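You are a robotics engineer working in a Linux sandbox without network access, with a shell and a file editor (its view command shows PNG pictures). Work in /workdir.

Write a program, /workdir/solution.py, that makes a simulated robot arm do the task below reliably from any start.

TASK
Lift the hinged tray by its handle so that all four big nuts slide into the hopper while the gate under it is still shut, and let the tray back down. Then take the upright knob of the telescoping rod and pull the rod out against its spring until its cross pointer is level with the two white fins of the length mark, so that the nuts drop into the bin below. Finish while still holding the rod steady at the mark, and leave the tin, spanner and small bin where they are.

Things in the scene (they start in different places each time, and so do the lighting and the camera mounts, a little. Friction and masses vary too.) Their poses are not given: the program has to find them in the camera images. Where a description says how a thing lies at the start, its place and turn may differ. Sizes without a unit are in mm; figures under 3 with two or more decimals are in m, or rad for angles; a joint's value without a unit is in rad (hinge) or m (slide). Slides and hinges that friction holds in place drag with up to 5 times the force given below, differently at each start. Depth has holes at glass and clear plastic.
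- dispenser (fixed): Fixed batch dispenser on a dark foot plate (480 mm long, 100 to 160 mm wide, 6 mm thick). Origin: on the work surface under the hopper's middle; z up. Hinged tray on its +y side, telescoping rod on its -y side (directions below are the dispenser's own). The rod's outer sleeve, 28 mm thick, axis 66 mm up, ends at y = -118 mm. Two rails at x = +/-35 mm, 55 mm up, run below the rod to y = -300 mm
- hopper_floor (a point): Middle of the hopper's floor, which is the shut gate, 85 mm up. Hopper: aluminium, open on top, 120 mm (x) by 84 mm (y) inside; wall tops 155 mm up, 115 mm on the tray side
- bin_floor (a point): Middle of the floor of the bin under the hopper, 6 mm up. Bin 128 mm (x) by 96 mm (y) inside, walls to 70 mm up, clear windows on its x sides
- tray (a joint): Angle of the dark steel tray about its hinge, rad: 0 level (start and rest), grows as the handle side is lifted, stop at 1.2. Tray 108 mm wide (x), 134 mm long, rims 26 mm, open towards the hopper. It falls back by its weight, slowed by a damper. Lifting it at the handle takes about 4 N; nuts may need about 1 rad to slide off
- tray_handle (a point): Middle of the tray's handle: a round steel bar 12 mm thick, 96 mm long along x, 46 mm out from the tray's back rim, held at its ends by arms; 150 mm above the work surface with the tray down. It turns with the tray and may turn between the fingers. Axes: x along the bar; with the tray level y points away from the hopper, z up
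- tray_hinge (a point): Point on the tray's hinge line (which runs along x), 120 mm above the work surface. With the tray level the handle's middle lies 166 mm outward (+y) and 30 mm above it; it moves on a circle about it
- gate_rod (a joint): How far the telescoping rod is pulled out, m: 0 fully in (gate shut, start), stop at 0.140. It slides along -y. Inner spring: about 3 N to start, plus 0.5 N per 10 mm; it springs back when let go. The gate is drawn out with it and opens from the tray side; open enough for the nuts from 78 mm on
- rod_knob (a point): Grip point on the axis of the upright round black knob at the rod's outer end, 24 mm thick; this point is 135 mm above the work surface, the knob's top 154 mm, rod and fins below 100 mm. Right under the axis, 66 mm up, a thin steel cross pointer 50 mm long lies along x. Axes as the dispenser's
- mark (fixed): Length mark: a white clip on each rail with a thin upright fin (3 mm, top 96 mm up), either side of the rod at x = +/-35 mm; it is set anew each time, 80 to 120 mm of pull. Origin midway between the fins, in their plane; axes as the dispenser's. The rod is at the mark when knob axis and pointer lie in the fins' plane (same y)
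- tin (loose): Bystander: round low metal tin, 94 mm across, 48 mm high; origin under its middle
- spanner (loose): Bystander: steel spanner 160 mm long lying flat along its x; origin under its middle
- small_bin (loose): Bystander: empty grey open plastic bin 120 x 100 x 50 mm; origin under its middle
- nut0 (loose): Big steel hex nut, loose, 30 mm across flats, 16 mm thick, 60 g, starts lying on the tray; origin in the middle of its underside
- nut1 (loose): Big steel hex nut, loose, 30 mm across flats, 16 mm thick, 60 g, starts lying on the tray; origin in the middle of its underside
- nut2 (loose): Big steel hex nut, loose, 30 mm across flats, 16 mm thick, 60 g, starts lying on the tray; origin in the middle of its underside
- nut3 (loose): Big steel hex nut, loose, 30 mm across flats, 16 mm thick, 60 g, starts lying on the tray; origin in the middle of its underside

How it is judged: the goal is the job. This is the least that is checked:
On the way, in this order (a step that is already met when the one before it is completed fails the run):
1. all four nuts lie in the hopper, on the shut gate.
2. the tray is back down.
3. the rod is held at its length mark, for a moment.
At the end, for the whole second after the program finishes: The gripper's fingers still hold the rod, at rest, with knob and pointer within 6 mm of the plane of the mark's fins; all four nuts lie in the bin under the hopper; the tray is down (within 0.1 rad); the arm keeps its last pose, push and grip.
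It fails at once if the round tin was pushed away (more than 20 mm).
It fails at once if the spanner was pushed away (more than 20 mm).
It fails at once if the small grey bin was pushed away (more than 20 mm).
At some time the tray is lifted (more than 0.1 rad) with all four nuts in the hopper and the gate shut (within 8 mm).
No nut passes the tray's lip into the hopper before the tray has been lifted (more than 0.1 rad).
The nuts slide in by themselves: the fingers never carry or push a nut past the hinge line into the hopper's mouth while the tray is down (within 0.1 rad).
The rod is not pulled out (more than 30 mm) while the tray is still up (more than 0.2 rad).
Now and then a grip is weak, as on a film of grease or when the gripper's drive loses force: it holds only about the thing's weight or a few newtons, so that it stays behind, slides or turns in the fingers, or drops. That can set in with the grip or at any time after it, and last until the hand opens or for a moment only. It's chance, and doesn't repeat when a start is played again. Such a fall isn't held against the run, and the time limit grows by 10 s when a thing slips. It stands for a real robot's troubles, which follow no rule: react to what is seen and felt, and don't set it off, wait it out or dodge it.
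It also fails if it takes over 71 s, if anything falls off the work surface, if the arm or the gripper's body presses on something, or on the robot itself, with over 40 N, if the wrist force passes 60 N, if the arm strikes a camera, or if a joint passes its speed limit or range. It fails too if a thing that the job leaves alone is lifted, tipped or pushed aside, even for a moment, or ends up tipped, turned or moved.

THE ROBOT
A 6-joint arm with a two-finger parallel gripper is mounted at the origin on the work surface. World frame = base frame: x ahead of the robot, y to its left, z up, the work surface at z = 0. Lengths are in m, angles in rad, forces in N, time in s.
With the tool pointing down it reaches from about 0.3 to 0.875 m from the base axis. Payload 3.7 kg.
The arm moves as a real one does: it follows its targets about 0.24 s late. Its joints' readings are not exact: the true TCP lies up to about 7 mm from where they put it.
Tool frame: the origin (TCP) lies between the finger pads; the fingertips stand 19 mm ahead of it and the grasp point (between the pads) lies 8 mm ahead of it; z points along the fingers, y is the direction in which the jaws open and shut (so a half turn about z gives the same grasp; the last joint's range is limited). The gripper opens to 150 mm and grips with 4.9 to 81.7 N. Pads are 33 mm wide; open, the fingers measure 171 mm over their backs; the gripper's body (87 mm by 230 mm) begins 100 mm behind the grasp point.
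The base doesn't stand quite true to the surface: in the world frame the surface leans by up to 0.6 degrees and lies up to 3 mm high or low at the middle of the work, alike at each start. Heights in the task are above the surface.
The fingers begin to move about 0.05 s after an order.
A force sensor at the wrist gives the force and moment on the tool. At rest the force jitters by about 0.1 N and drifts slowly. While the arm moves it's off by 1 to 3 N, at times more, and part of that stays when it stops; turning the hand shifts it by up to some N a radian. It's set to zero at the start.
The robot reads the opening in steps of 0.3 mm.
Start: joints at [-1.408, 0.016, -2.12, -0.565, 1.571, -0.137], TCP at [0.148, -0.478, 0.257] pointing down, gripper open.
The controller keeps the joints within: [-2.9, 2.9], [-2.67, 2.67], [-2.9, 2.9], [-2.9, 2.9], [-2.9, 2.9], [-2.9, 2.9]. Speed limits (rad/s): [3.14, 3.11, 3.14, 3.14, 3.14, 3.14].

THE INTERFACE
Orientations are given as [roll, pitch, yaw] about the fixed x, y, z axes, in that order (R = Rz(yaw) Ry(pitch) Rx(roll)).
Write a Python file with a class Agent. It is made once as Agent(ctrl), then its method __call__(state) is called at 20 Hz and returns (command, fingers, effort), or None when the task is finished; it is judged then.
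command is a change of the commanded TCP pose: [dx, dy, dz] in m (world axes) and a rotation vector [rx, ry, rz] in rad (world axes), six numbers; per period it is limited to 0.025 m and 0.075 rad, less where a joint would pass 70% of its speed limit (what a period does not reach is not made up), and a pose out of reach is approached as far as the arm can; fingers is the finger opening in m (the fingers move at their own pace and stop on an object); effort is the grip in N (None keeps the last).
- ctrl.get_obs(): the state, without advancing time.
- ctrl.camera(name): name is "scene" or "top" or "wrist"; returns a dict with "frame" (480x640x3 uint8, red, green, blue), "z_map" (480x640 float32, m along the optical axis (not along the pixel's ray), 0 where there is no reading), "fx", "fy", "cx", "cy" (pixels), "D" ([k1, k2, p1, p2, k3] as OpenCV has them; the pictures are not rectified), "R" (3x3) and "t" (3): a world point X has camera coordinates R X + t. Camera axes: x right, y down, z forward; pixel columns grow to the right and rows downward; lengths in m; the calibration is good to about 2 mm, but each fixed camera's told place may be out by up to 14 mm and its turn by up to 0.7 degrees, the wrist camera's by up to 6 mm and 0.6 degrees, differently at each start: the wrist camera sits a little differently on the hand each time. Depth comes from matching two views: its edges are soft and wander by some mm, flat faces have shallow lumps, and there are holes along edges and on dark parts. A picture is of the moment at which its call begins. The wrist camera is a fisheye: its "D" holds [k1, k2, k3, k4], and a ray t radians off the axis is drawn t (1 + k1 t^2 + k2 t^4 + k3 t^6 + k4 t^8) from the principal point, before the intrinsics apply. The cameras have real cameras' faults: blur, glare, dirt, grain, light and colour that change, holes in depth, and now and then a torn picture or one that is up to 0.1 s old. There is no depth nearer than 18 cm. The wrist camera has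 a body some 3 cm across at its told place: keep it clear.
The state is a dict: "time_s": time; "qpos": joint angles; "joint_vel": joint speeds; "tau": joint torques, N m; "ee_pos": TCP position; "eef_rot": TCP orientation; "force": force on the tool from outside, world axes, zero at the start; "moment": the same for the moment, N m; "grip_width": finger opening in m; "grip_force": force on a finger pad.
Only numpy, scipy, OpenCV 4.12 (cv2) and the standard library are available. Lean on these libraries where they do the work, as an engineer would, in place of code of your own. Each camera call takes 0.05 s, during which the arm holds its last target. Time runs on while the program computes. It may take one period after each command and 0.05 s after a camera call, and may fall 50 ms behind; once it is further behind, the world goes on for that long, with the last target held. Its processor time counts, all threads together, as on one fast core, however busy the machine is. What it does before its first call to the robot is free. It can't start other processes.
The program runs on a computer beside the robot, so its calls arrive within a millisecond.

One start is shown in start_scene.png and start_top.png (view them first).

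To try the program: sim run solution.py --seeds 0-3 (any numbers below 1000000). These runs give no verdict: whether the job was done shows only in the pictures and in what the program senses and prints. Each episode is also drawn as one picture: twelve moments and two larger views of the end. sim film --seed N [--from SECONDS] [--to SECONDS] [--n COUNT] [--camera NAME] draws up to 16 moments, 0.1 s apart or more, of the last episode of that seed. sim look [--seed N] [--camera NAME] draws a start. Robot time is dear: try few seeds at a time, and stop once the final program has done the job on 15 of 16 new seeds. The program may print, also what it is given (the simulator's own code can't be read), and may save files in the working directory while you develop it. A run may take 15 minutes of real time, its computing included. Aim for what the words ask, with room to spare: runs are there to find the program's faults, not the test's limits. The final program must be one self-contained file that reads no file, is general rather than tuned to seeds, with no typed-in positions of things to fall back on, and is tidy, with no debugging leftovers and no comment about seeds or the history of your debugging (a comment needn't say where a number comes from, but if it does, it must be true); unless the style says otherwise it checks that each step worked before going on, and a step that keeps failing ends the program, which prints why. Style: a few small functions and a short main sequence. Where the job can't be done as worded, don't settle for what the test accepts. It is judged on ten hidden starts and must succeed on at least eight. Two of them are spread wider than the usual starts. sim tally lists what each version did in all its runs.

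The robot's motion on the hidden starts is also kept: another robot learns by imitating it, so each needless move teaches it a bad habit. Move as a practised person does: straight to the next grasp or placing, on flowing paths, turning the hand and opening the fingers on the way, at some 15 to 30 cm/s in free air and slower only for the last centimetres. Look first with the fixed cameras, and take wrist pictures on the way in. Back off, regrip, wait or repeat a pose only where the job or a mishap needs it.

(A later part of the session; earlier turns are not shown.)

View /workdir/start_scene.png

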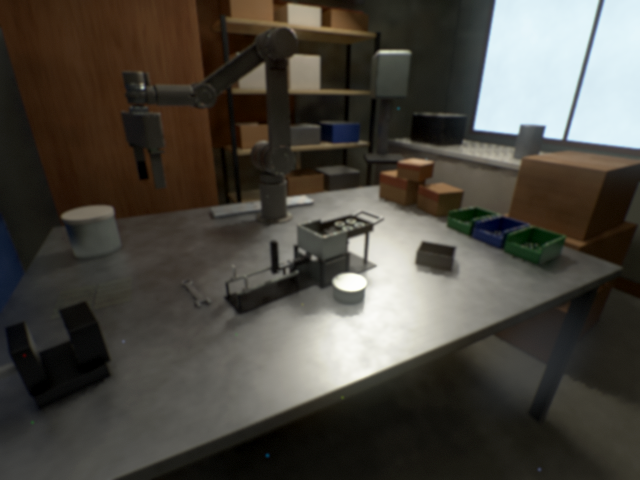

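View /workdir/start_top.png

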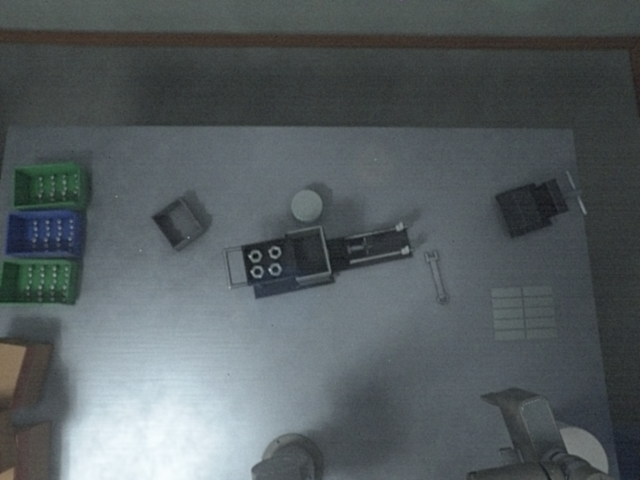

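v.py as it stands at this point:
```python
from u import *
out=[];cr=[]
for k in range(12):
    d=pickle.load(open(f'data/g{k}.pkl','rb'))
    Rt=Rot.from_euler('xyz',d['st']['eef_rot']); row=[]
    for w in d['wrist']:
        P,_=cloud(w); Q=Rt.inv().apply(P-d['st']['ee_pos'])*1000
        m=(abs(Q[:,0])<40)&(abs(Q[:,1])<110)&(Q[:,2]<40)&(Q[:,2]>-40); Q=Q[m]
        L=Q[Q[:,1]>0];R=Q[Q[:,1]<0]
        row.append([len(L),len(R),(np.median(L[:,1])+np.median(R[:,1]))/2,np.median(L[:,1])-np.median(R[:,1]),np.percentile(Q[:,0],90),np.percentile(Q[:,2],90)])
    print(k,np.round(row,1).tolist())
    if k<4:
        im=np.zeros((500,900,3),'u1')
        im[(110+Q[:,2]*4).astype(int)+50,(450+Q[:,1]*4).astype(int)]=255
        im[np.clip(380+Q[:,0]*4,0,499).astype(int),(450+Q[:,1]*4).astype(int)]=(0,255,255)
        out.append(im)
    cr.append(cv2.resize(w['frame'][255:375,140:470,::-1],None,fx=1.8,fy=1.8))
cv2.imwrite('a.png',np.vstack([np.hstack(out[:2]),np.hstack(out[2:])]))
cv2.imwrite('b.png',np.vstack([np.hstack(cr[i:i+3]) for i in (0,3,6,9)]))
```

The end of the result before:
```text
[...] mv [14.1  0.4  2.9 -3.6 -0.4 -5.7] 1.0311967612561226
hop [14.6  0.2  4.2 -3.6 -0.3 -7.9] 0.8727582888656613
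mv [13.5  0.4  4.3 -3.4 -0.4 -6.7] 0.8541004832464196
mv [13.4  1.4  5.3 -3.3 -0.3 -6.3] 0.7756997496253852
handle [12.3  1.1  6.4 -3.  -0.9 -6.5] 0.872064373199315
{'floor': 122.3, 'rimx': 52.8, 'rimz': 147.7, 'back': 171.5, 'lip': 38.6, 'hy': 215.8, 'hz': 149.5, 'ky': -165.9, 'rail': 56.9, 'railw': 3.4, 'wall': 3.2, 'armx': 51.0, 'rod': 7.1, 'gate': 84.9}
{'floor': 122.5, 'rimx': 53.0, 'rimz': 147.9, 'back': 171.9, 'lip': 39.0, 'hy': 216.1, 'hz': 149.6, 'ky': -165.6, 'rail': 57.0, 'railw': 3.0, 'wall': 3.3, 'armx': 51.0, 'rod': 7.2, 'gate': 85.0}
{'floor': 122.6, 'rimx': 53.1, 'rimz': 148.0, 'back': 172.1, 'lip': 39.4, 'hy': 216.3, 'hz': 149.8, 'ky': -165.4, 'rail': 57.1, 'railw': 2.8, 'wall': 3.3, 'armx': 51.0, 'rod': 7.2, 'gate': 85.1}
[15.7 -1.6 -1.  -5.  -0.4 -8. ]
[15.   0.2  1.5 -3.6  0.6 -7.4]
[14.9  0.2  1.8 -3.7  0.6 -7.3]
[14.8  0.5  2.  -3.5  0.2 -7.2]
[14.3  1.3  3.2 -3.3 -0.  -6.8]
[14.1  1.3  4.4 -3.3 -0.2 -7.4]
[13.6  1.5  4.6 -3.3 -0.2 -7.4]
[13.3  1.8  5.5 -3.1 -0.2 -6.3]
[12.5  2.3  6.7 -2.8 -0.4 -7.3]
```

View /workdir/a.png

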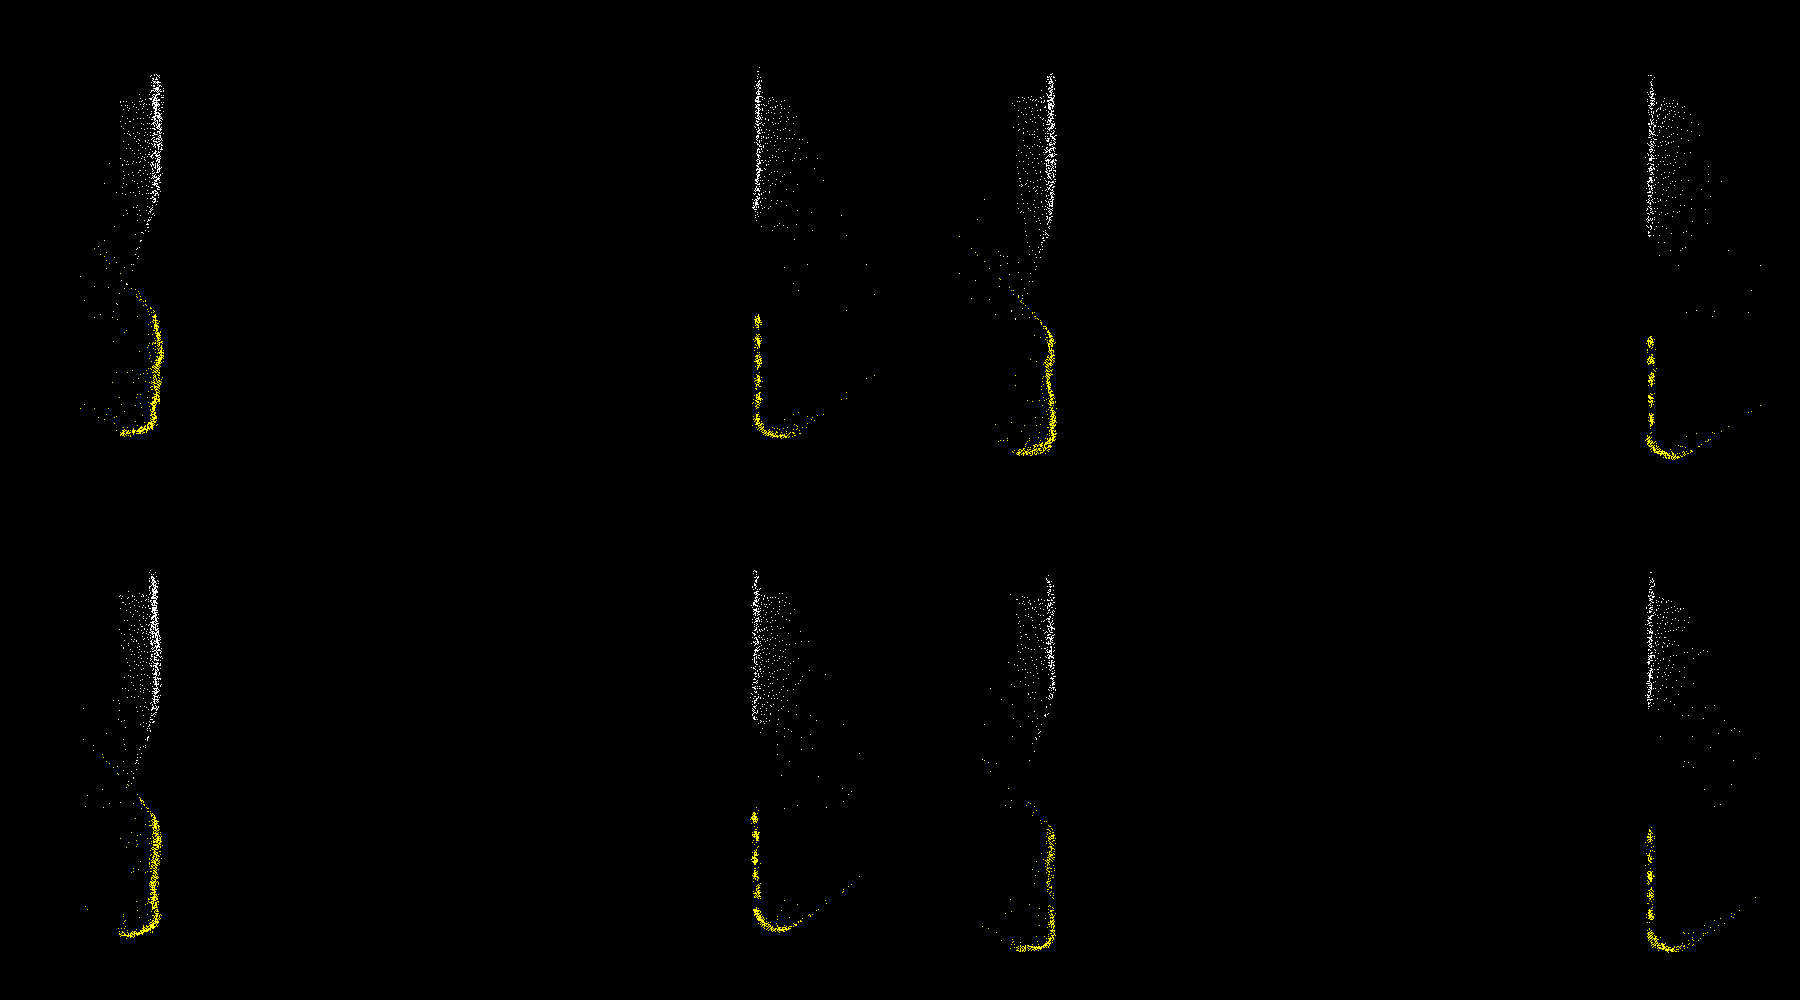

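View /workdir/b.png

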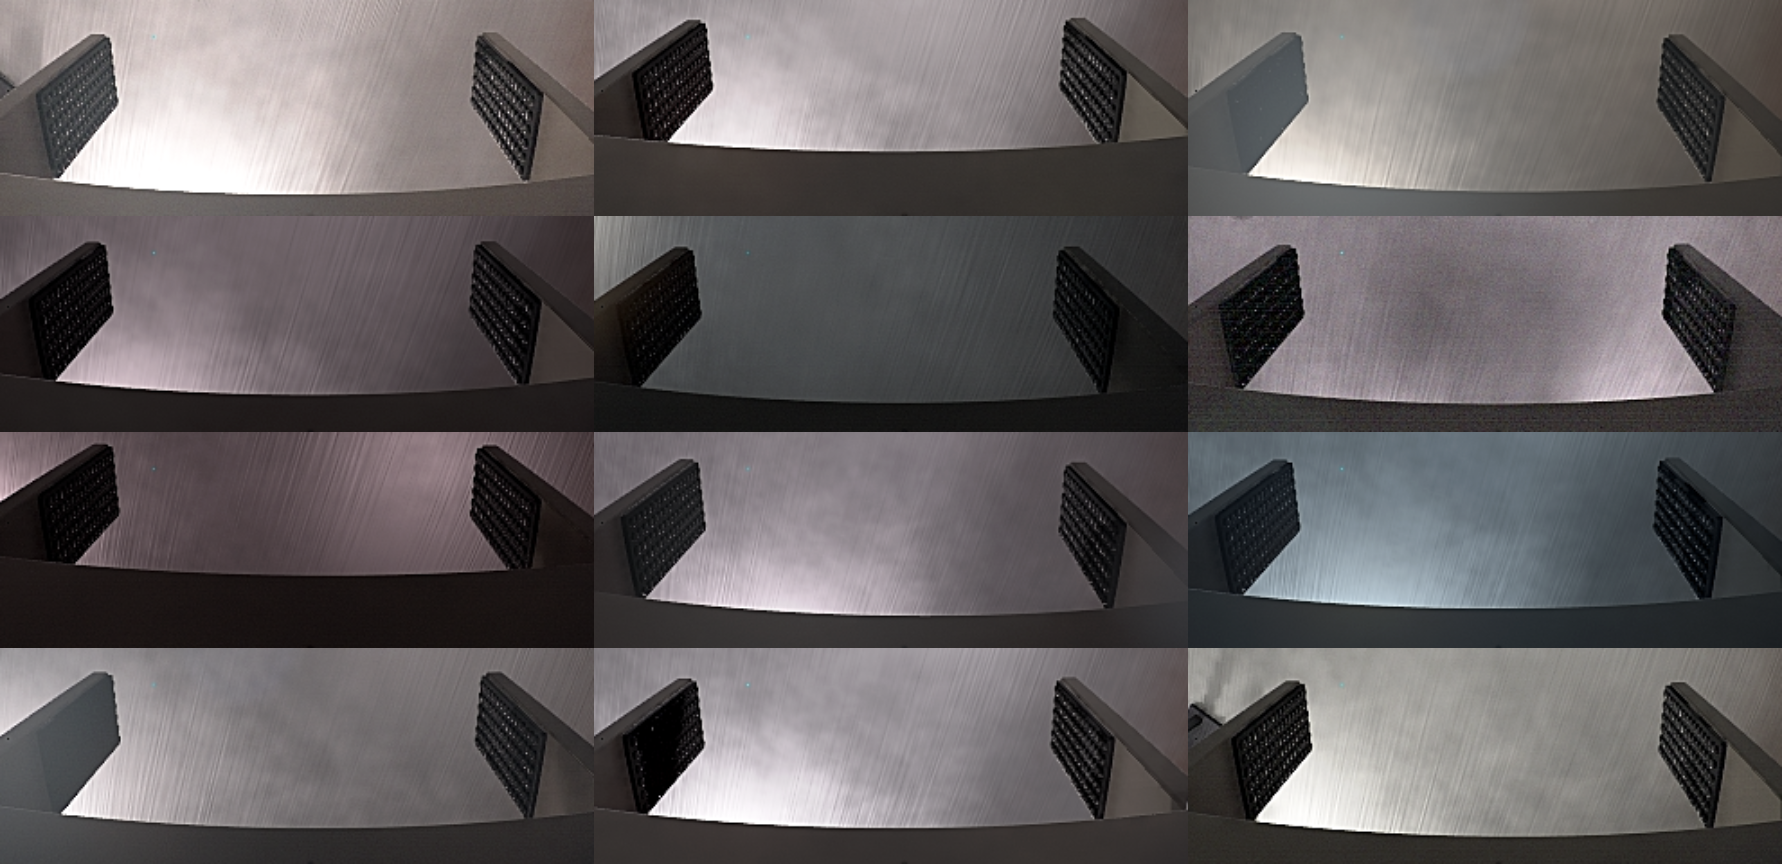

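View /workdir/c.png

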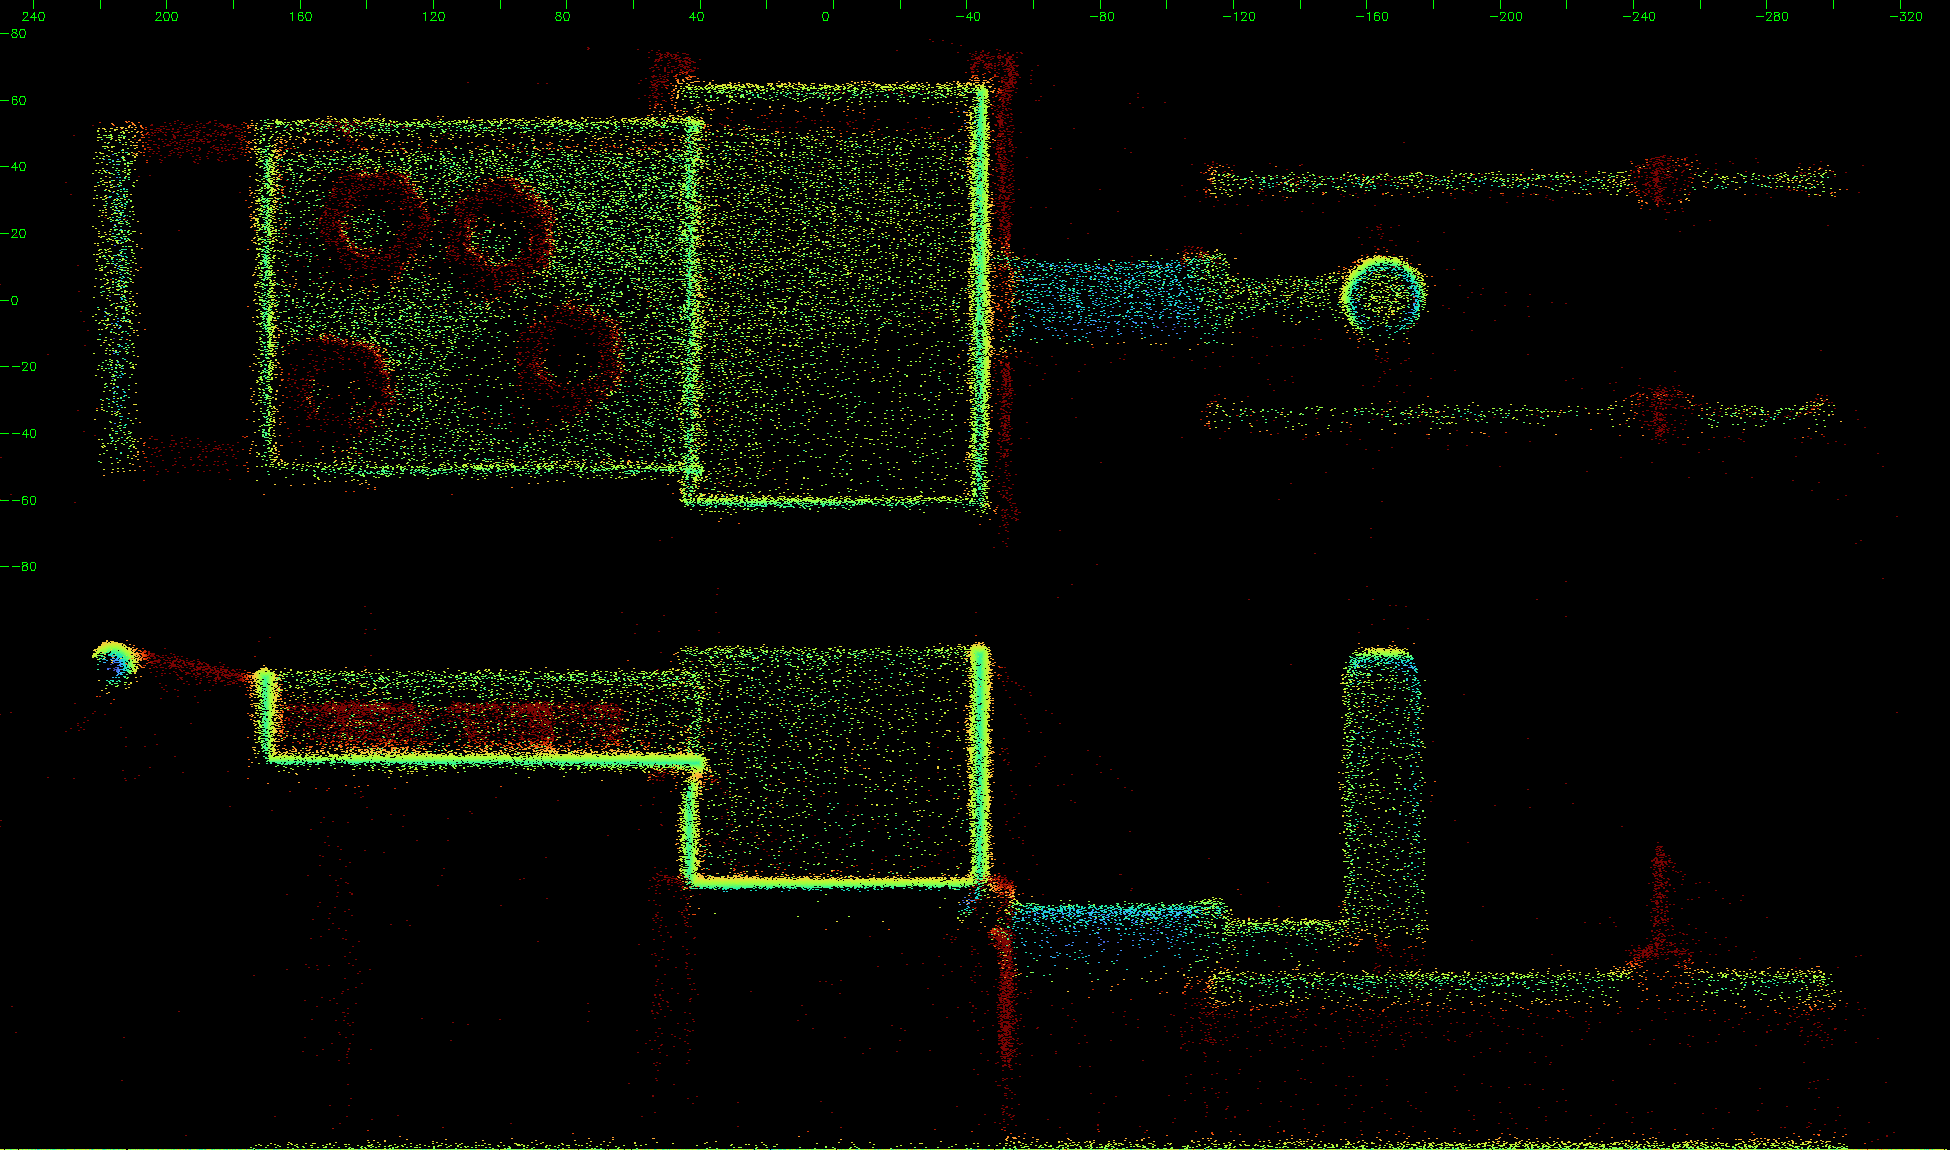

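```bash
cd /workdir; cat > solution.py <<'E'
"""Tip a tray of nuts into the dispenser's hopper, then pull the gate rod out to its length mark.

The top camera finds the dispenser, and wrist depth pictures taken on the way refine its pose.
The hand points down throughout, with its jaws along the dispenser's y axis.
"""
from collections import namedtuple

import cv2
import numpy as np
from scipy.ndimage import map_coordinates
from scipy.optimize import least_squares
from scipy.spatial.transform import Rotation

# Points in the dispenser's frame, m.
HINGE = np.array([0, 0.050, 0.120])
HANDLE = HINGE + [0, 0.166, 0.030]
KNOB = np.array([0, -0.165, 0.140])
BAR_WIDTH, KNOB_WIDTH = 0.012, 0.024
TRAVEL_HEIGHT = 0.215
TIP_ANGLE = 1.12
ATTEMPTS = 4

# The dispenser's surface for x >= 0, tray down and rod in, mm.
BOXES = [  # x, y and z ranges
    ((-200, 200), (-400, 400), (-50, 0)),    # work surface
    ((-80, 80), (-60, 175), (-9, 6)),        # foot plate
    ((-50, 50), (-305, 0), (-9, 6)),
    ((-63, 63), (-45, 45), (79, 85)),        # gate
    ((60, 63), (-45, 45), (80, 155)),        # hopper walls
    ((-63, 63), (-45, -42), (80, 155)),
    ((-63, 63), (42, 45), (80, 115)),
    ((-66, 66), (-52, -48), (6, 70)),        # bin wall
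    ((-54, 54), (39, 172), (118, 122.5)),    # tray floor and rims
    ((50, 53), (39, 172), (118, 148)),
    ((-53, 53), (169, 172), (118, 148)),
    ((44, 52), (172, 216), (144, 151)),      # handle arm
    ((32, 38), (-300, -115), (51, 57)),      # rail
]
CYLINDERS = [  # axis, its place in the other two coordinates, radius, range along it
    (0, (216, 150), 6, (-50, 50)),           # handle
    (2, (0, -165), 12, (70, 154)),           # knob
    (1, (0, 66), 12.5, (-118, -45)),         # sleeve
    (1, (0, 66), 7, (-165, -45)),            # rod
]
FIELD_START, FIELD_END, FIELD_CELL = np.array([0, -350, -30]), np.array([130, 270, 200]), 1.5


class Failure(Exception):
    """A step cannot be completed."""


class Pose(namedtuple("Pose", "rot pos")):
    def to_world(self, p):
        return self.rot.apply(p) + self.pos

    def to_local(self, p):
        return self.rot.apply(p - self.pos, inverse=True)


def upright(place):
    """The pose of an [x, y, z, yaw]."""
    return Pose(Rotation.from_euler("z", place[3]), place[:3])


def inside(points, *ranges):
    low, high = np.transpose(ranges)
    return points[((points > low) & (points < high)).all(axis=1)]


def distance_field():
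    """Signed distance to the dispenser's surface on a grid, m."""
    grid = np.ix_(*[np.arange(a, b, FIELD_CELL, dtype="f4") for a, b in zip(FIELD_START, FIELD_END)])
    solids = [[abs(g - (a + b) / 2) - (b - a) / 2 for g, (a, b) in zip(grid, box)] for box in BOXES]
    for axis, (cu, cv), radius, (a, b) in CYLINDERS:
        u, v = [g for i, g in enumerate(grid) if i != axis]
        solids.append([np.hypot(u - cu, v - cv) - radius, abs(grid[axis] - (a + b) / 2) - (b - a) / 2])
    field = np.inf
    for gaps in solids:
        outer = np.sqrt(sum(np.maximum(g, 0) ** 2 for g in gaps))
        field = np.minimum(field, outer + np.minimum(np.max(np.broadcast_arrays(*gaps), axis=0), 0))
    return field / 1000


FIELD = distance_field()


def model_distance(points):
    mirrored = np.c_[abs(points[:, 0]), points[:, 1:]]
    return map_coordinates(FIELD, ((mirrored * 1000 - FIELD_START) / FIELD_CELL).T, order=1, mode="nearest")


def pixel_rays(cam):
    """Each pixel's ray in camera axes, scaled to z = 1."""
    matrix = np.array([[cam["fx"], 0, cam["cx"]], [0, cam["fy"], cam["cy"]], [0, 0, 1]])
    rows, cols = np.indices(cam["z_map"].shape, dtype=float)
    undistort = cv2.fisheye.undistortPoints if len(cam["D"]) == 4 else cv2.undistortPoints
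    flat = undistort(np.dstack([cols, rows]).reshape(-1, 1, 2), matrix, np.asarray(cam["D"], float))
    return np.dstack([flat.reshape(*rows.shape, 2), np.ones(rows.shape)])


def find_dispenser(points):
    """Rough [x, y, z, yaw] from matching the model's height map to the scene's, or None."""
    cell, half, low, high = 0.006, 42, np.array([0.0, -0.72]), np.array([1.14, 0.72])
    points = inside(points, (0.2, 0.95), (-0.6, 0.6), (-0.05, 0.2))
    design = np.c_[points[:, :2], np.ones(len(points))]
    height = points[:, 2] - np.median(points[:, 2])
    for band in (0.02, 0.008):
        flat = abs(height) < band
        height = points[:, 2] - design @ np.linalg.lstsq(design[flat], points[flat, 2], rcond=None)[0]
    edges = [np.arange(a, b, cell) for a, b in zip(low, high)]
    total, count = [np.histogram2d(*points[:, :2].T, edges, weights=w)[0] for w in (height, None)]
    scene = np.float32(total / np.maximum(count, 1))
    steps = np.arange(-half, half + 1) * cell
    column = np.arange(0, 0.16, 0.002)
    probes = np.stack(np.meshgrid(steps, steps, column, indexing="ij"), axis=-1)
    solid = model_distance(probes.reshape(-1, 3)).reshape(probes.shape[:3]) < 0.001
    model = np.float32((solid * column).max(axis=2))
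    matches = []
    for degrees in range(-180, 180, 3):
        turned = cv2.warpAffine(model, cv2.getRotationMatrix2D((half, half), degrees, 1), model.shape)
        _, score, _, (j, i) = cv2.minMaxLoc(cv2.matchTemplate(scene, turned, cv2.TM_CCOEFF_NORMED))
        matches.append((score, *(low + (np.array([i, j]) + half + 0.5) * cell), 0, np.radians(degrees)))
    score, *place = max(matches)
    return np.array(place) if score > 0.55 else None


def fit_dispenser(points, guess):
    """The dispenser's pose that best explains a wrist cloud, or None if none does."""
    local = inside(guess.to_local(points), (-0.11, 0.11), (-0.33, 0.25), (-0.02, 0.175))
    raised, low = local[local[:, 2] > 0.03], local[local[:, 2] <= 0.03]
    if len(raised) < 1000:
        return None
    raised = raised[:: len(raised) // 900]
    sample = np.r_[raised, low[:: len(low) // 200 + 1]]

    def residual(v, p=sample):
        return model_distance(Rotation.from_rotvec(v[3:]).apply(p) + v[:3])

    v = np.zeros(6)
    for scale in (0.008, 0.002):
        v = least_squares(residual, v, loss="cauchy", f_scale=scale, x_scale=[0.01] * 3 + [0.05] * 3,
                          ftol=1e-3, max_nfev=12).x
    if np.mean(abs(residual(v, raised)) < 0.003) < 0.6:
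        return None
    rot = guess.rot * Rotation.from_rotvec(-v[3:])
    return Pose(rot, guess.pos - rot.apply(v[:3]))


def pad_offset(points, opening):
    """Where the open pads appear in a tool-frame cloud, less where they are; None if unseen."""
    pads = [inside(points, (-0.03, 0.03), (y - 0.015, y + 0.015), (-0.03, 0.035))
            for y in (-opening / 2, opening / 2)]
    if min(map(len, pads)) < 100:
        return None
    x, _, z = np.percentile(np.concatenate(pads), 90, axis=0)
    return np.array([x - 0.0156, np.mean([np.median(p[:, 1]) for p in pads]), z - 0.0113])


def fin_place(local):
    """The y of the mark's fins in a dispenser-frame cloud, or None."""
    fins = inside(np.c_[abs(local[:, 0]), local[:, 1:]], (0.026, 0.044), (-0.295, -0.235), (0.068, 0.1))
    if len(fins) < 15:
        return None
    y = np.median(fins[:, 1])
    return np.median(fins[abs(fins[:, 1] - y) < 0.005, 1])


def handle_at(angle):
    return HINGE + Rotation.from_euler("x", angle).apply(HANDLE - HINGE)


def ease(t, duration):
    """Share of a move done at time t: speed up, cruise, slow down."""
    ramp = min(0.6, duration / 2)
    t = np.clip(t, 0, duration)
    up, down = min(t, ramp), max(t - duration + ramp, 0)
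    return (t - up + (up ** 2 - down ** 2) / (2 * ramp)) / (duration - ramp)


class Agent:
    def __init__(self, ctrl):
        self.ctrl = ctrl
        self.rays = {}
        self.camera_error = np.zeros(3)
        self.fins = []
        self.program = self.main()

    def __call__(self, state):
        self.state = state
        try:
            return next(self.program, None)
        except Failure as why:
            print(f"Stopped: {why}")
            return None

    def now(self):
        return self.ctrl.get_obs()["time_s"]

    def hand(self):
        return Pose(Rotation.from_euler("xyz", self.state["eef_rot"]), np.array(self.state["ee_pos"]))

    def cloud(self, name):
        cam = self.ctrl.camera(name)
        if name not in self.rays:
            self.rays[name] = pixel_rays(cam)
        seen = cam["z_map"] > 0
        points = (self.rays[name][seen] * cam["z_map"][seen, None] - cam["t"]) @ cam["R"]
        return points - self.hand().rot.apply(self.camera_error) if name == "wrist" else points

    def survey(self):
        self.target, self.opening, self.effort = self.hand(), self.state["grip_width"], 25
        self.place = self.estimate = find_dispenser(self.cloud("top"))
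        self.camera_error = pad_offset(self.hand().to_local(self.cloud("wrist")), self.opening)
        self.grasp_turn = Rotation.from_euler("xyz", [np.pi, 0, 0])

    def look(self, anchor, sightings):
        points = self.cloud("wrist")
        pose = fit_dispenser(points, upright(self.estimate))
        if pose is None:
            print("nofit")
            return
        yaw = pose.rot.as_euler("xyz")[2]
        sightings.append([*(pose.to_world(anchor) - Rotation.from_euler("z", yaw).apply(anchor)), yaw])
        self.estimate = np.median(sightings[-3:], axis=0)
        fin = fin_place(pose.to_local(points))
        print(round(self.state["time_s"], 2), np.round(np.array(sightings[-1]) * 1000, 1), fin)
        if fin is not None:
            self.fins.append(fin)

    def step(self, local, rot=None):
        """One period's command towards a point of the dispenser's frame."""
        self.place = self.place + 0.25 * (self.estimate - self.place)
        frame = upright(self.place)
        shift = frame.to_world(local) - self.target.pos
        turn = (frame.rot * (self.grasp_turn if rot is None else rot) * self.target.rot.inv()).as_rotvec()
        shift *= min(1, 0.024 / (np.linalg.norm(shift) + 1e-9))
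        turn *= min(1, 0.07 / (np.linalg.norm(turn) + 1e-9))
        self.target = Pose(Rotation.from_rotvec(turn) * self.target.rot, self.target.pos + shift)
        return np.r_[shift, turn], self.opening, self.effort

    def clock(self, duration):
        start, t = self.now(), 0
        while t < duration:
            t = self.now() - start + 0.05
            yield t

    def reach(self, goal, opening):
        frame = upright(self.place)
        start, rot = frame.to_local(self.target.pos), frame.rot.inv() * self.target.rot
        turn = (self.grasp_turn * rot.inv()).as_rotvec()
        top = max(start[2], TRAVEL_HEIGHT)
        delay = 0.45 if top > start[2] else 0
        across = np.linalg.norm((goal - start)[:2]) / 0.25 + 0.6
        descent = 0.6 + (top - goal[2]) / 0.15
        sightings, last_look = [], -1
        first = self.opening
        for t in self.clock(delay + across - 0.4 + descent):
            share = ease(t - delay, across)
            point = start + (goal - start) * share
            point[2] = (start[2] + (top - start[2]) * ease(t, 0.7)
                        + (goal[2] - top) * ease(t - delay - across + 0.4, descent))
            if t > delay + 0.3:
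                self.opening = opening
            yield self.step(point, Rotation.from_rotvec(turn * share) * rot)
            here = frame.to_local(self.hand().pos)
            if np.linalg.norm(here[:2]) < 0.3 and here[2] > goal[2] + 0.03 and t > last_look + 0.33:
                self.look(goal, sightings)
                last_look = t

    def hold(self, point, duration):
        for _ in self.clock(duration):
            yield self.step(point)

    def main(self):
        self.survey()
        print(self.place, self.camera_error)
        yield from self.reach(HANDLE, 0.042)
        yield from self.hold(HANDLE, 0.2)
        self.opening = 0
        yield from self.hold(HANDLE, 0.5)
        self.cloud("wrist")
        for t in self.clock(2.0):
            yield self.step(handle_at(TIP_ANGLE * ease(t, 2.0)))
            if t > 1.2 and round(t / 0.05) % 4 == 0:
                self.cloud("wrist")
        for _ in range(2):
            yield from self.hold(handle_at(TIP_ANGLE), 0.3)
            self.cloud("wrist")
        self.cloud("scene")
        self.cloud("top")
        for t in self.clock(1.8):
            yield self.step(handle_at(TIP_ANGLE * (1 - ease(t, 1.8))))
        yield from self.hold(HANDLE, 0.2)
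        self.cloud("wrist")
        self.opening = 0.042
        yield from self.hold(HANDLE, 0.2)
        yield from self.reach(KNOB, 0.056)
        yield from self.hold(KNOB, 0.2)
        self.opening, self.effort = 0, 40
        yield from self.hold(KNOB, 0.5)
        self.cloud("wrist")
        end = np.array([0, np.median(self.fins), KNOB[2]])
        for t in self.clock(1.5):
            yield self.step(KNOB + (end - KNOB) * ease(t, 1.5))
        for _ in range(3):
            yield from self.hold(end, 0.3)
            print(end, fin_place(upright(self.place).to_local(self.cloud("wrist"))))
        self.cloud("top")
        self.cloud("scene")
E
cat > wrap.txt <<'E'


import pickle as _pk, glob as _gl, time as _tm
_Agent = Agent
class _Ctrl:
    def __init__(s, c): s.c=c; s.rec=[]
    def get_obs(s): return s.c.get_obs()
    def camera(s, n):
        st=s.c.get_obs(); c=s.c.camera(n); a=s.a
        s.rec.append((n,st,c,getattr(a,'place',None),a.camera_error)); return c
class Agent:
    def __init__(s, c):
        s.c=_Ctrl(c); s.a=_Agent(s.c); s.c.a=s.a; s.log=[]
    def __call__(s, st):
        t=_tm.process_time()
        r=s.a(st)
        s.log.append(dict(st,cmd=r,target=s.a.target.pos,place=getattr(s.a,'place',None),cpu=_tm.process_time()-t))
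        if r is None:
            for n in ('wrist','top','scene'): s.c.camera(n)
            k=len(_gl.glob('/workdir/data/r*.pkl')); print('log',k,'end',round(st['time_s'],2))
            _pk.dump(dict(rec=s.c.rec,log=s.log),open(f'/workdir/data/r{k}.pkl','wb'))
        return r
E
cat > v.py <<'E'
import time; t=time.time()
from solution import *
import pickle
print(time.time()-t)
def cl(c):
    s=c['z_map']>0; return (pixel_rays(c)[s]*c['z_map'][s,None]-c['t'])@c['R']
for k in range(12):
    d=pickle.load(open(f'data/g{k}.pkl','rb')); t=time.process_time()
    h=Pose(Rotation.from_euler('xyz',d['st']['eef_rot']),d['st']['ee_pos'])
    print(find_dispenser(cl(d['top'][0])).round(3),(pad_offset(h.to_local(cl(d['wrist'][0])),.15)*1000).round(1),round(time.process_time()-t,2))
d=pickle.load(open('data/f0.pkl','rb')); x,y,a=d['pose']; rng=np.random.default_rng(0)
for tag,s,c in d['rec'][3:]:
    P=cl(c); o=[]; t=time.process_time()
    for i in range(20):
        p=fit_dispenser(P,upright(np.array([x-.014,y+.003,0,a+.035])+rng.uniform(-1,1,4)*[.03,.03,.01,.08]))
        if p: o.append([*p.to_world(HANDLE),p.rot.as_euler('xyz')[2],fin_place(p.to_local(P)) or 0])
    o=np.array(o)*1000; print(tag,len(o),len(o) and (np.median(o,0).round(1),np.ptp(o,axis=0).round(1)),round((time.process_time()-t)/20,3))
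E
OMP_NUM_THREADS=1 OPENBLAS_NUM_THREADS=1 python3 v.py
```

```text
1.2426891326904297
[ 0.501  0.003  0.    -0.262] [-2.3  1.7 -1.7] 0.19
[ 0.615 -0.069  0.    -0.262] [2.6 0.2 3.8] 0.18
[ 0.543  0.063  0.    -0.262] [-3.2  1.4  0.9] 0.19
[0.525 0.015 0.    0.052] [ 1.4  0.1 -2.6] 0.17
[0.597 0.093 0.    0.262] [-1.3 -3.8 -0.5] 0.17
[ 0.615 -0.123  0.    -0.052] [ 0.2  1.9 -3.3] 0.16
[ 0.621 -0.033  0.    -0.157] [5.8 1.7 1.4] 0.16
[0.567 0.165 0.    0.157] [ 0.  -1.6 -1.1] 0.16
[ 0.621  0.045  0.    -0.157] [ 0.6 -1.2 -2.2] 0.17
[0.597 0.057 0.    0.157] [ 1.8  3.  -2. ] 0.2
[ 0.627 -0.063  0.    -0.209] [-1.8 -3.7  2.6] 0.19
[ 0.441 -0.003  0.    -0.262] [-3.5  2.3  1.4] 0.18
mv 20 (array([ 548. ,  214.3,  153.4, -293.2, -249.6]), array([3. , 0.8, 2.2, 6.3, 0.5])) 0.018
mv 20 (array([ 542.2,  212.8,  159.6, -278.8, -249.1]), array([1.6, 1.2, 1.5, 6.8, 1. ])) 0.015
mv 20 (array([ 541. ,  211.3,  158.8, -277.2, -248.6]), array([ 3.6,  1.7,  0.9, 11.8,  0.7])) 0.019
mv 20 (array([ 541.5,  210.4,  158.4, -277.5, -248.2]), array([2.7, 1.5, 1.2, 8.7, 0.8])) 0.019
knob 20 (array([ 541.6,  210.3,  157.9, -277. , -247.3]), array([2.5, 2. , 1.1, 6.7, 2. ])) 0.019
mv 20 (array([ 541.8,  209.3,  157.7, -276.9, -246.5]), array([2.3, 2.2, 1.3, 9.5, 1.5])) 0.02
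mv 20 (array([ 541.7,  208.2,  156.2, -276.4, -246.4]), array([2.3, 1.9, 1.3, 9.8, 2. ])) 0.021
hop 20 (array([ 542.4,  210.3,  149.2, -277.2, -247.2]), array([1. , 2.7, 6.7, 6. , 1.9])) 0.022
mv 20 (array([ 542.9,  210.2,  148.9, -278.2, -248.1]), array([0.7, 0.6, 0.4, 2.9, 0.7])) 0.022
mv 20 (array([ 543.6,  209.8,  147.9, -278.9, -247.6]), array([1.4, 0.9, 6.2, 9.4, 0.9])) 0.021
handle 20 (array([ 543.8,  209.4,  150.3, -269.6, -248.7]), array([ 1.5,  1.3,  4.9, 13.9,  1.2])) 0.021
```

```bash
cd /workdir; python3 - <<'E'
s=open('solution.py').read()
s=s.replace('''    return map_coordinates(FIELD, ((mirrored * 1000 - FIELD_START) / FIELD_CELL).T, order=1, mode="nearest")''','''    cells = (mirrored * 1000 - FIELD_START) / FIELD_CELL
    return map_coordinates(FIELD, cells.T, output=float, order=1, mode="nearest")''')
open('solution.py','w').write(s)
E
OMP_NUM_THREADS=1 OPENBLAS_NUM_THREADS=1 python3 v.py | tail -11; cat solution.py wrap.txt > dev.py; sim run dev.py --seeds 0
```

```text
mv 20 (array([ 548.2,  214.3,  153.8, -293.1, -249.7]), array([1.7, 0.7, 1. , 3.5, 0.3])) 0.017
mv 20 (array([ 542.3,  213. ,  159.7, -279.3, -249.4]), array([1.6, 0.7, 1.3, 6. , 0.5])) 0.018
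mv 20 (array([ 541.1,  211.4,  158.9, -277.1, -248.6]), array([3.2, 1.3, 1. , 9.8, 0.5])) 0.018
mv 20 (array([ 541.6,  210.4,  158.2, -277.9, -248.2]), array([1.3, 0.6, 1.2, 5.8, 0.3])) 0.019
knob 20 (array([ 541.6,  210.3,  157.9, -276.9, -247.2]), array([2.4, 1.3, 1.1, 7.8, 1.2])) 0.019
mv 20 (array([ 541.9,  209.4,  157.6, -277.7, -246.4]), array([2.7, 1.2, 1.3, 8.3, 1. ])) 0.019
mv 20 (array([ 541.9,  208.4,  156.1, -277. , -246.6]), array([1.7, 2.1, 1. , 7.7, 2. ])) 0.019
hop 20 (array([ 542.5,  210.2,  149.2, -277.2, -247.2]), array([1.3, 1.7, 6.1, 5.2, 2.1])) 0.02
mv 20 (array([ 543. ,  210.1,  148.9, -278.1, -248. ]), array([0.8, 0.5, 0.3, 3.2, 0.7])) 0.021
mv 20 (array([ 543.6,  209.8,  147.9, -278.2, -247.6]), array([ 0.8,  0.9,  6. , 12.4,  0.6])) 0.018
handle 20 (array([ 543.8,  209.3,  150.2, -269.1, -248.9]), array([ 1.6,  1.3,  1.7, 12.8,  0.9])) 0.019
seed 0: stopped at 17.68 s: the program stopped with an error, or used up its computing time (17.68 s, 0.13 s of it while the program computed)
  peaks (forces smoothed over 0.04 s; joint_speed as a share of its limit): {'wrist_N': 23.26, 'joint_speed': 0.22}
  printed:
    Traceback (most recent call last):
      File "/workdir/dev.py", line 331, in __call__
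        _pk.dump(dict(rec=s.c.rec,log=s.log),open(f'/workdir/data/r{k}.pkl','wb'))
        ~~~~~~~~^^^^^^^^^^^^^^^^^^^^^^^^^^^^^^^^^^^^^^^^^^^^^^^^^^^^^^^^^^^^^^^^^^
    OSError: [Errno 27] File too large
    [ 0.501       0.003       0.         -0.26179939] [-0.00217731  0.00176346 -0.00156085]
    1.98 [ 486.     4.8    7.6 -273. ] -0.24845915986528302
    2.33 [ 485.5    4.7    6.1 -271.5] -0.24781554096915467
    2.68 [ 485.8    3.7    4.6 -277.4] -0.24636913273154032
    3.03 [ 486.     4.3   -2.2 -275.1] -0.2474279442414479
    3.38 [ 486.7    4.1   -0.8 -277.2] -0.24869824683890127
    3.73 [ 487.1    3.7   -4.6 -270.7] -0.24739018241552113
    4.08 [ 487.6    3.1   -1.3 -273.3] -0.2465927202766547
    4.43 [ 488.8    2.    -1.3 -268.6] -0.2490254923199286
    11.33 [ 489.9    2.    -6.8 -264.8] -0.24598795631089934
    11.68 [ 488.     2.7  -10.6 -273.6] -0.24609057748728982
    12.03 [ 488.5    3.   -10.  -270.5] -0.24870708741508857
    12.38 [ 487.7    3.3   -8.1 -270.4] -0.2509328799850399
    12.73 [ 486.     3.6   -7.5 -273.4] -0.2480947415074427
    13.08 [ 484.9    3.1   -6.8 -275.6] -0.24766052773059397
    13.43 [ 485.8    2.3   -6.2 -279. ] -0.2467951995082615
    13.78 [ 485.6    3.2   -6.3 -282.1] -0.2463910135609368
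    [ 0.         -0.24754424  0.14      ] -0.24655769110652434
    [ 0.         -0.24754424  0.14      ] -0.24688299807073671
    [ 0.         -0.24754424  0.14      ] -0.2469360823432577
    log 0 end 17.38
seed 0 drawn, picture: /workdir/pics/film_14_0.png
1 run
```

View /workdir/pics/film_14_0.png

```bash
cd /workdir; ls -la data/r0.pkl data/f0.pkl; df -h . | tail -1
```

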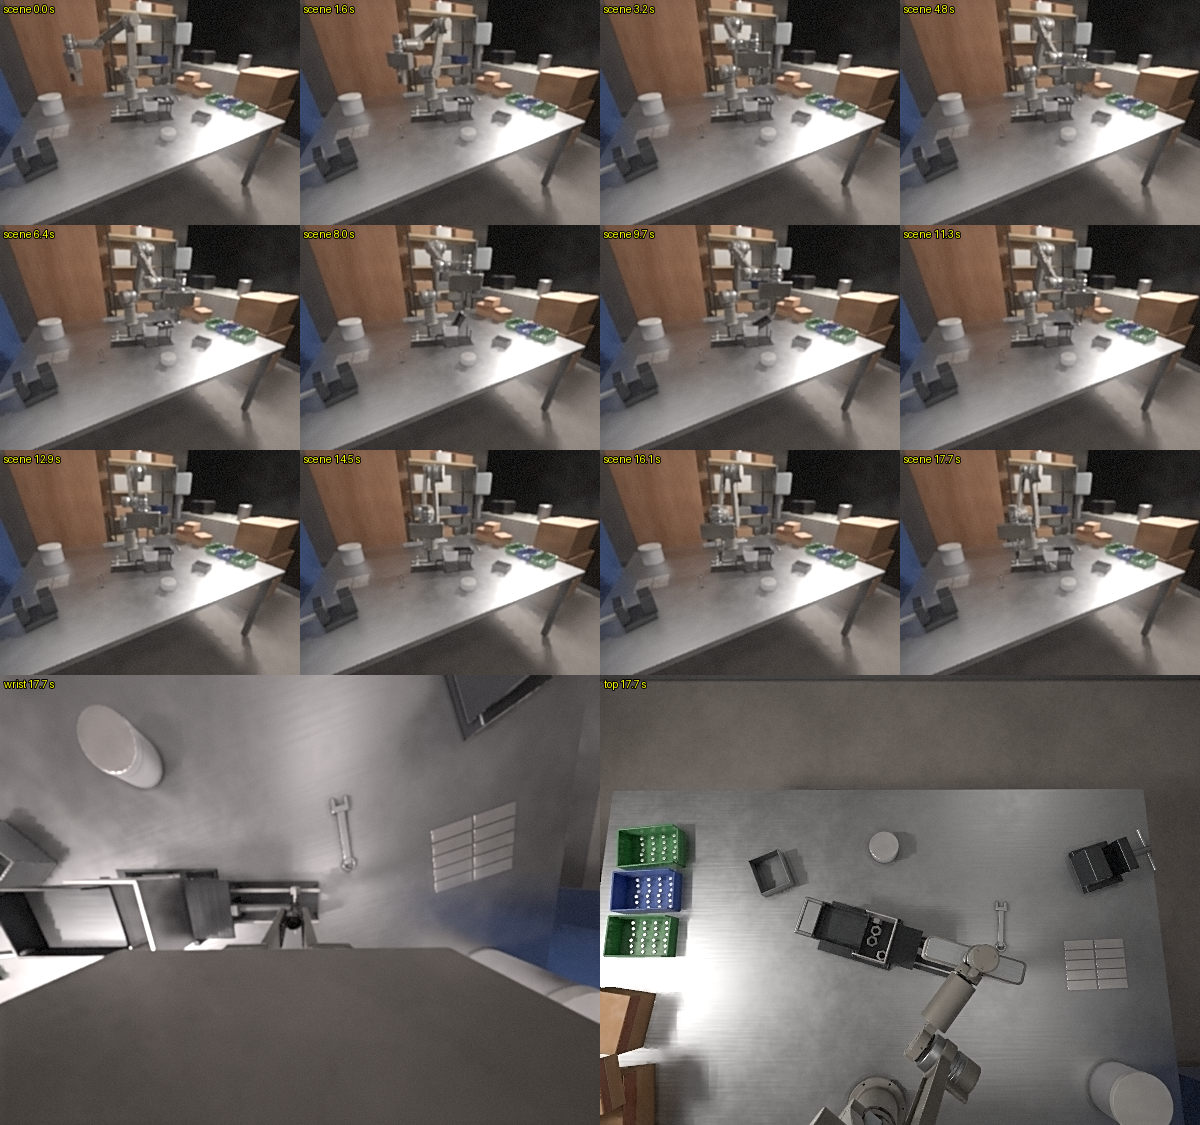

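```text
-rw-r--r-- 1 agent agent 30190536 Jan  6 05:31 data/f0.pkl
-rw-r--r-- 1 agent agent 67108864 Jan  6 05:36 data/r0.pkl
/dev/vda        252G  2.2G   79G   3% /
```

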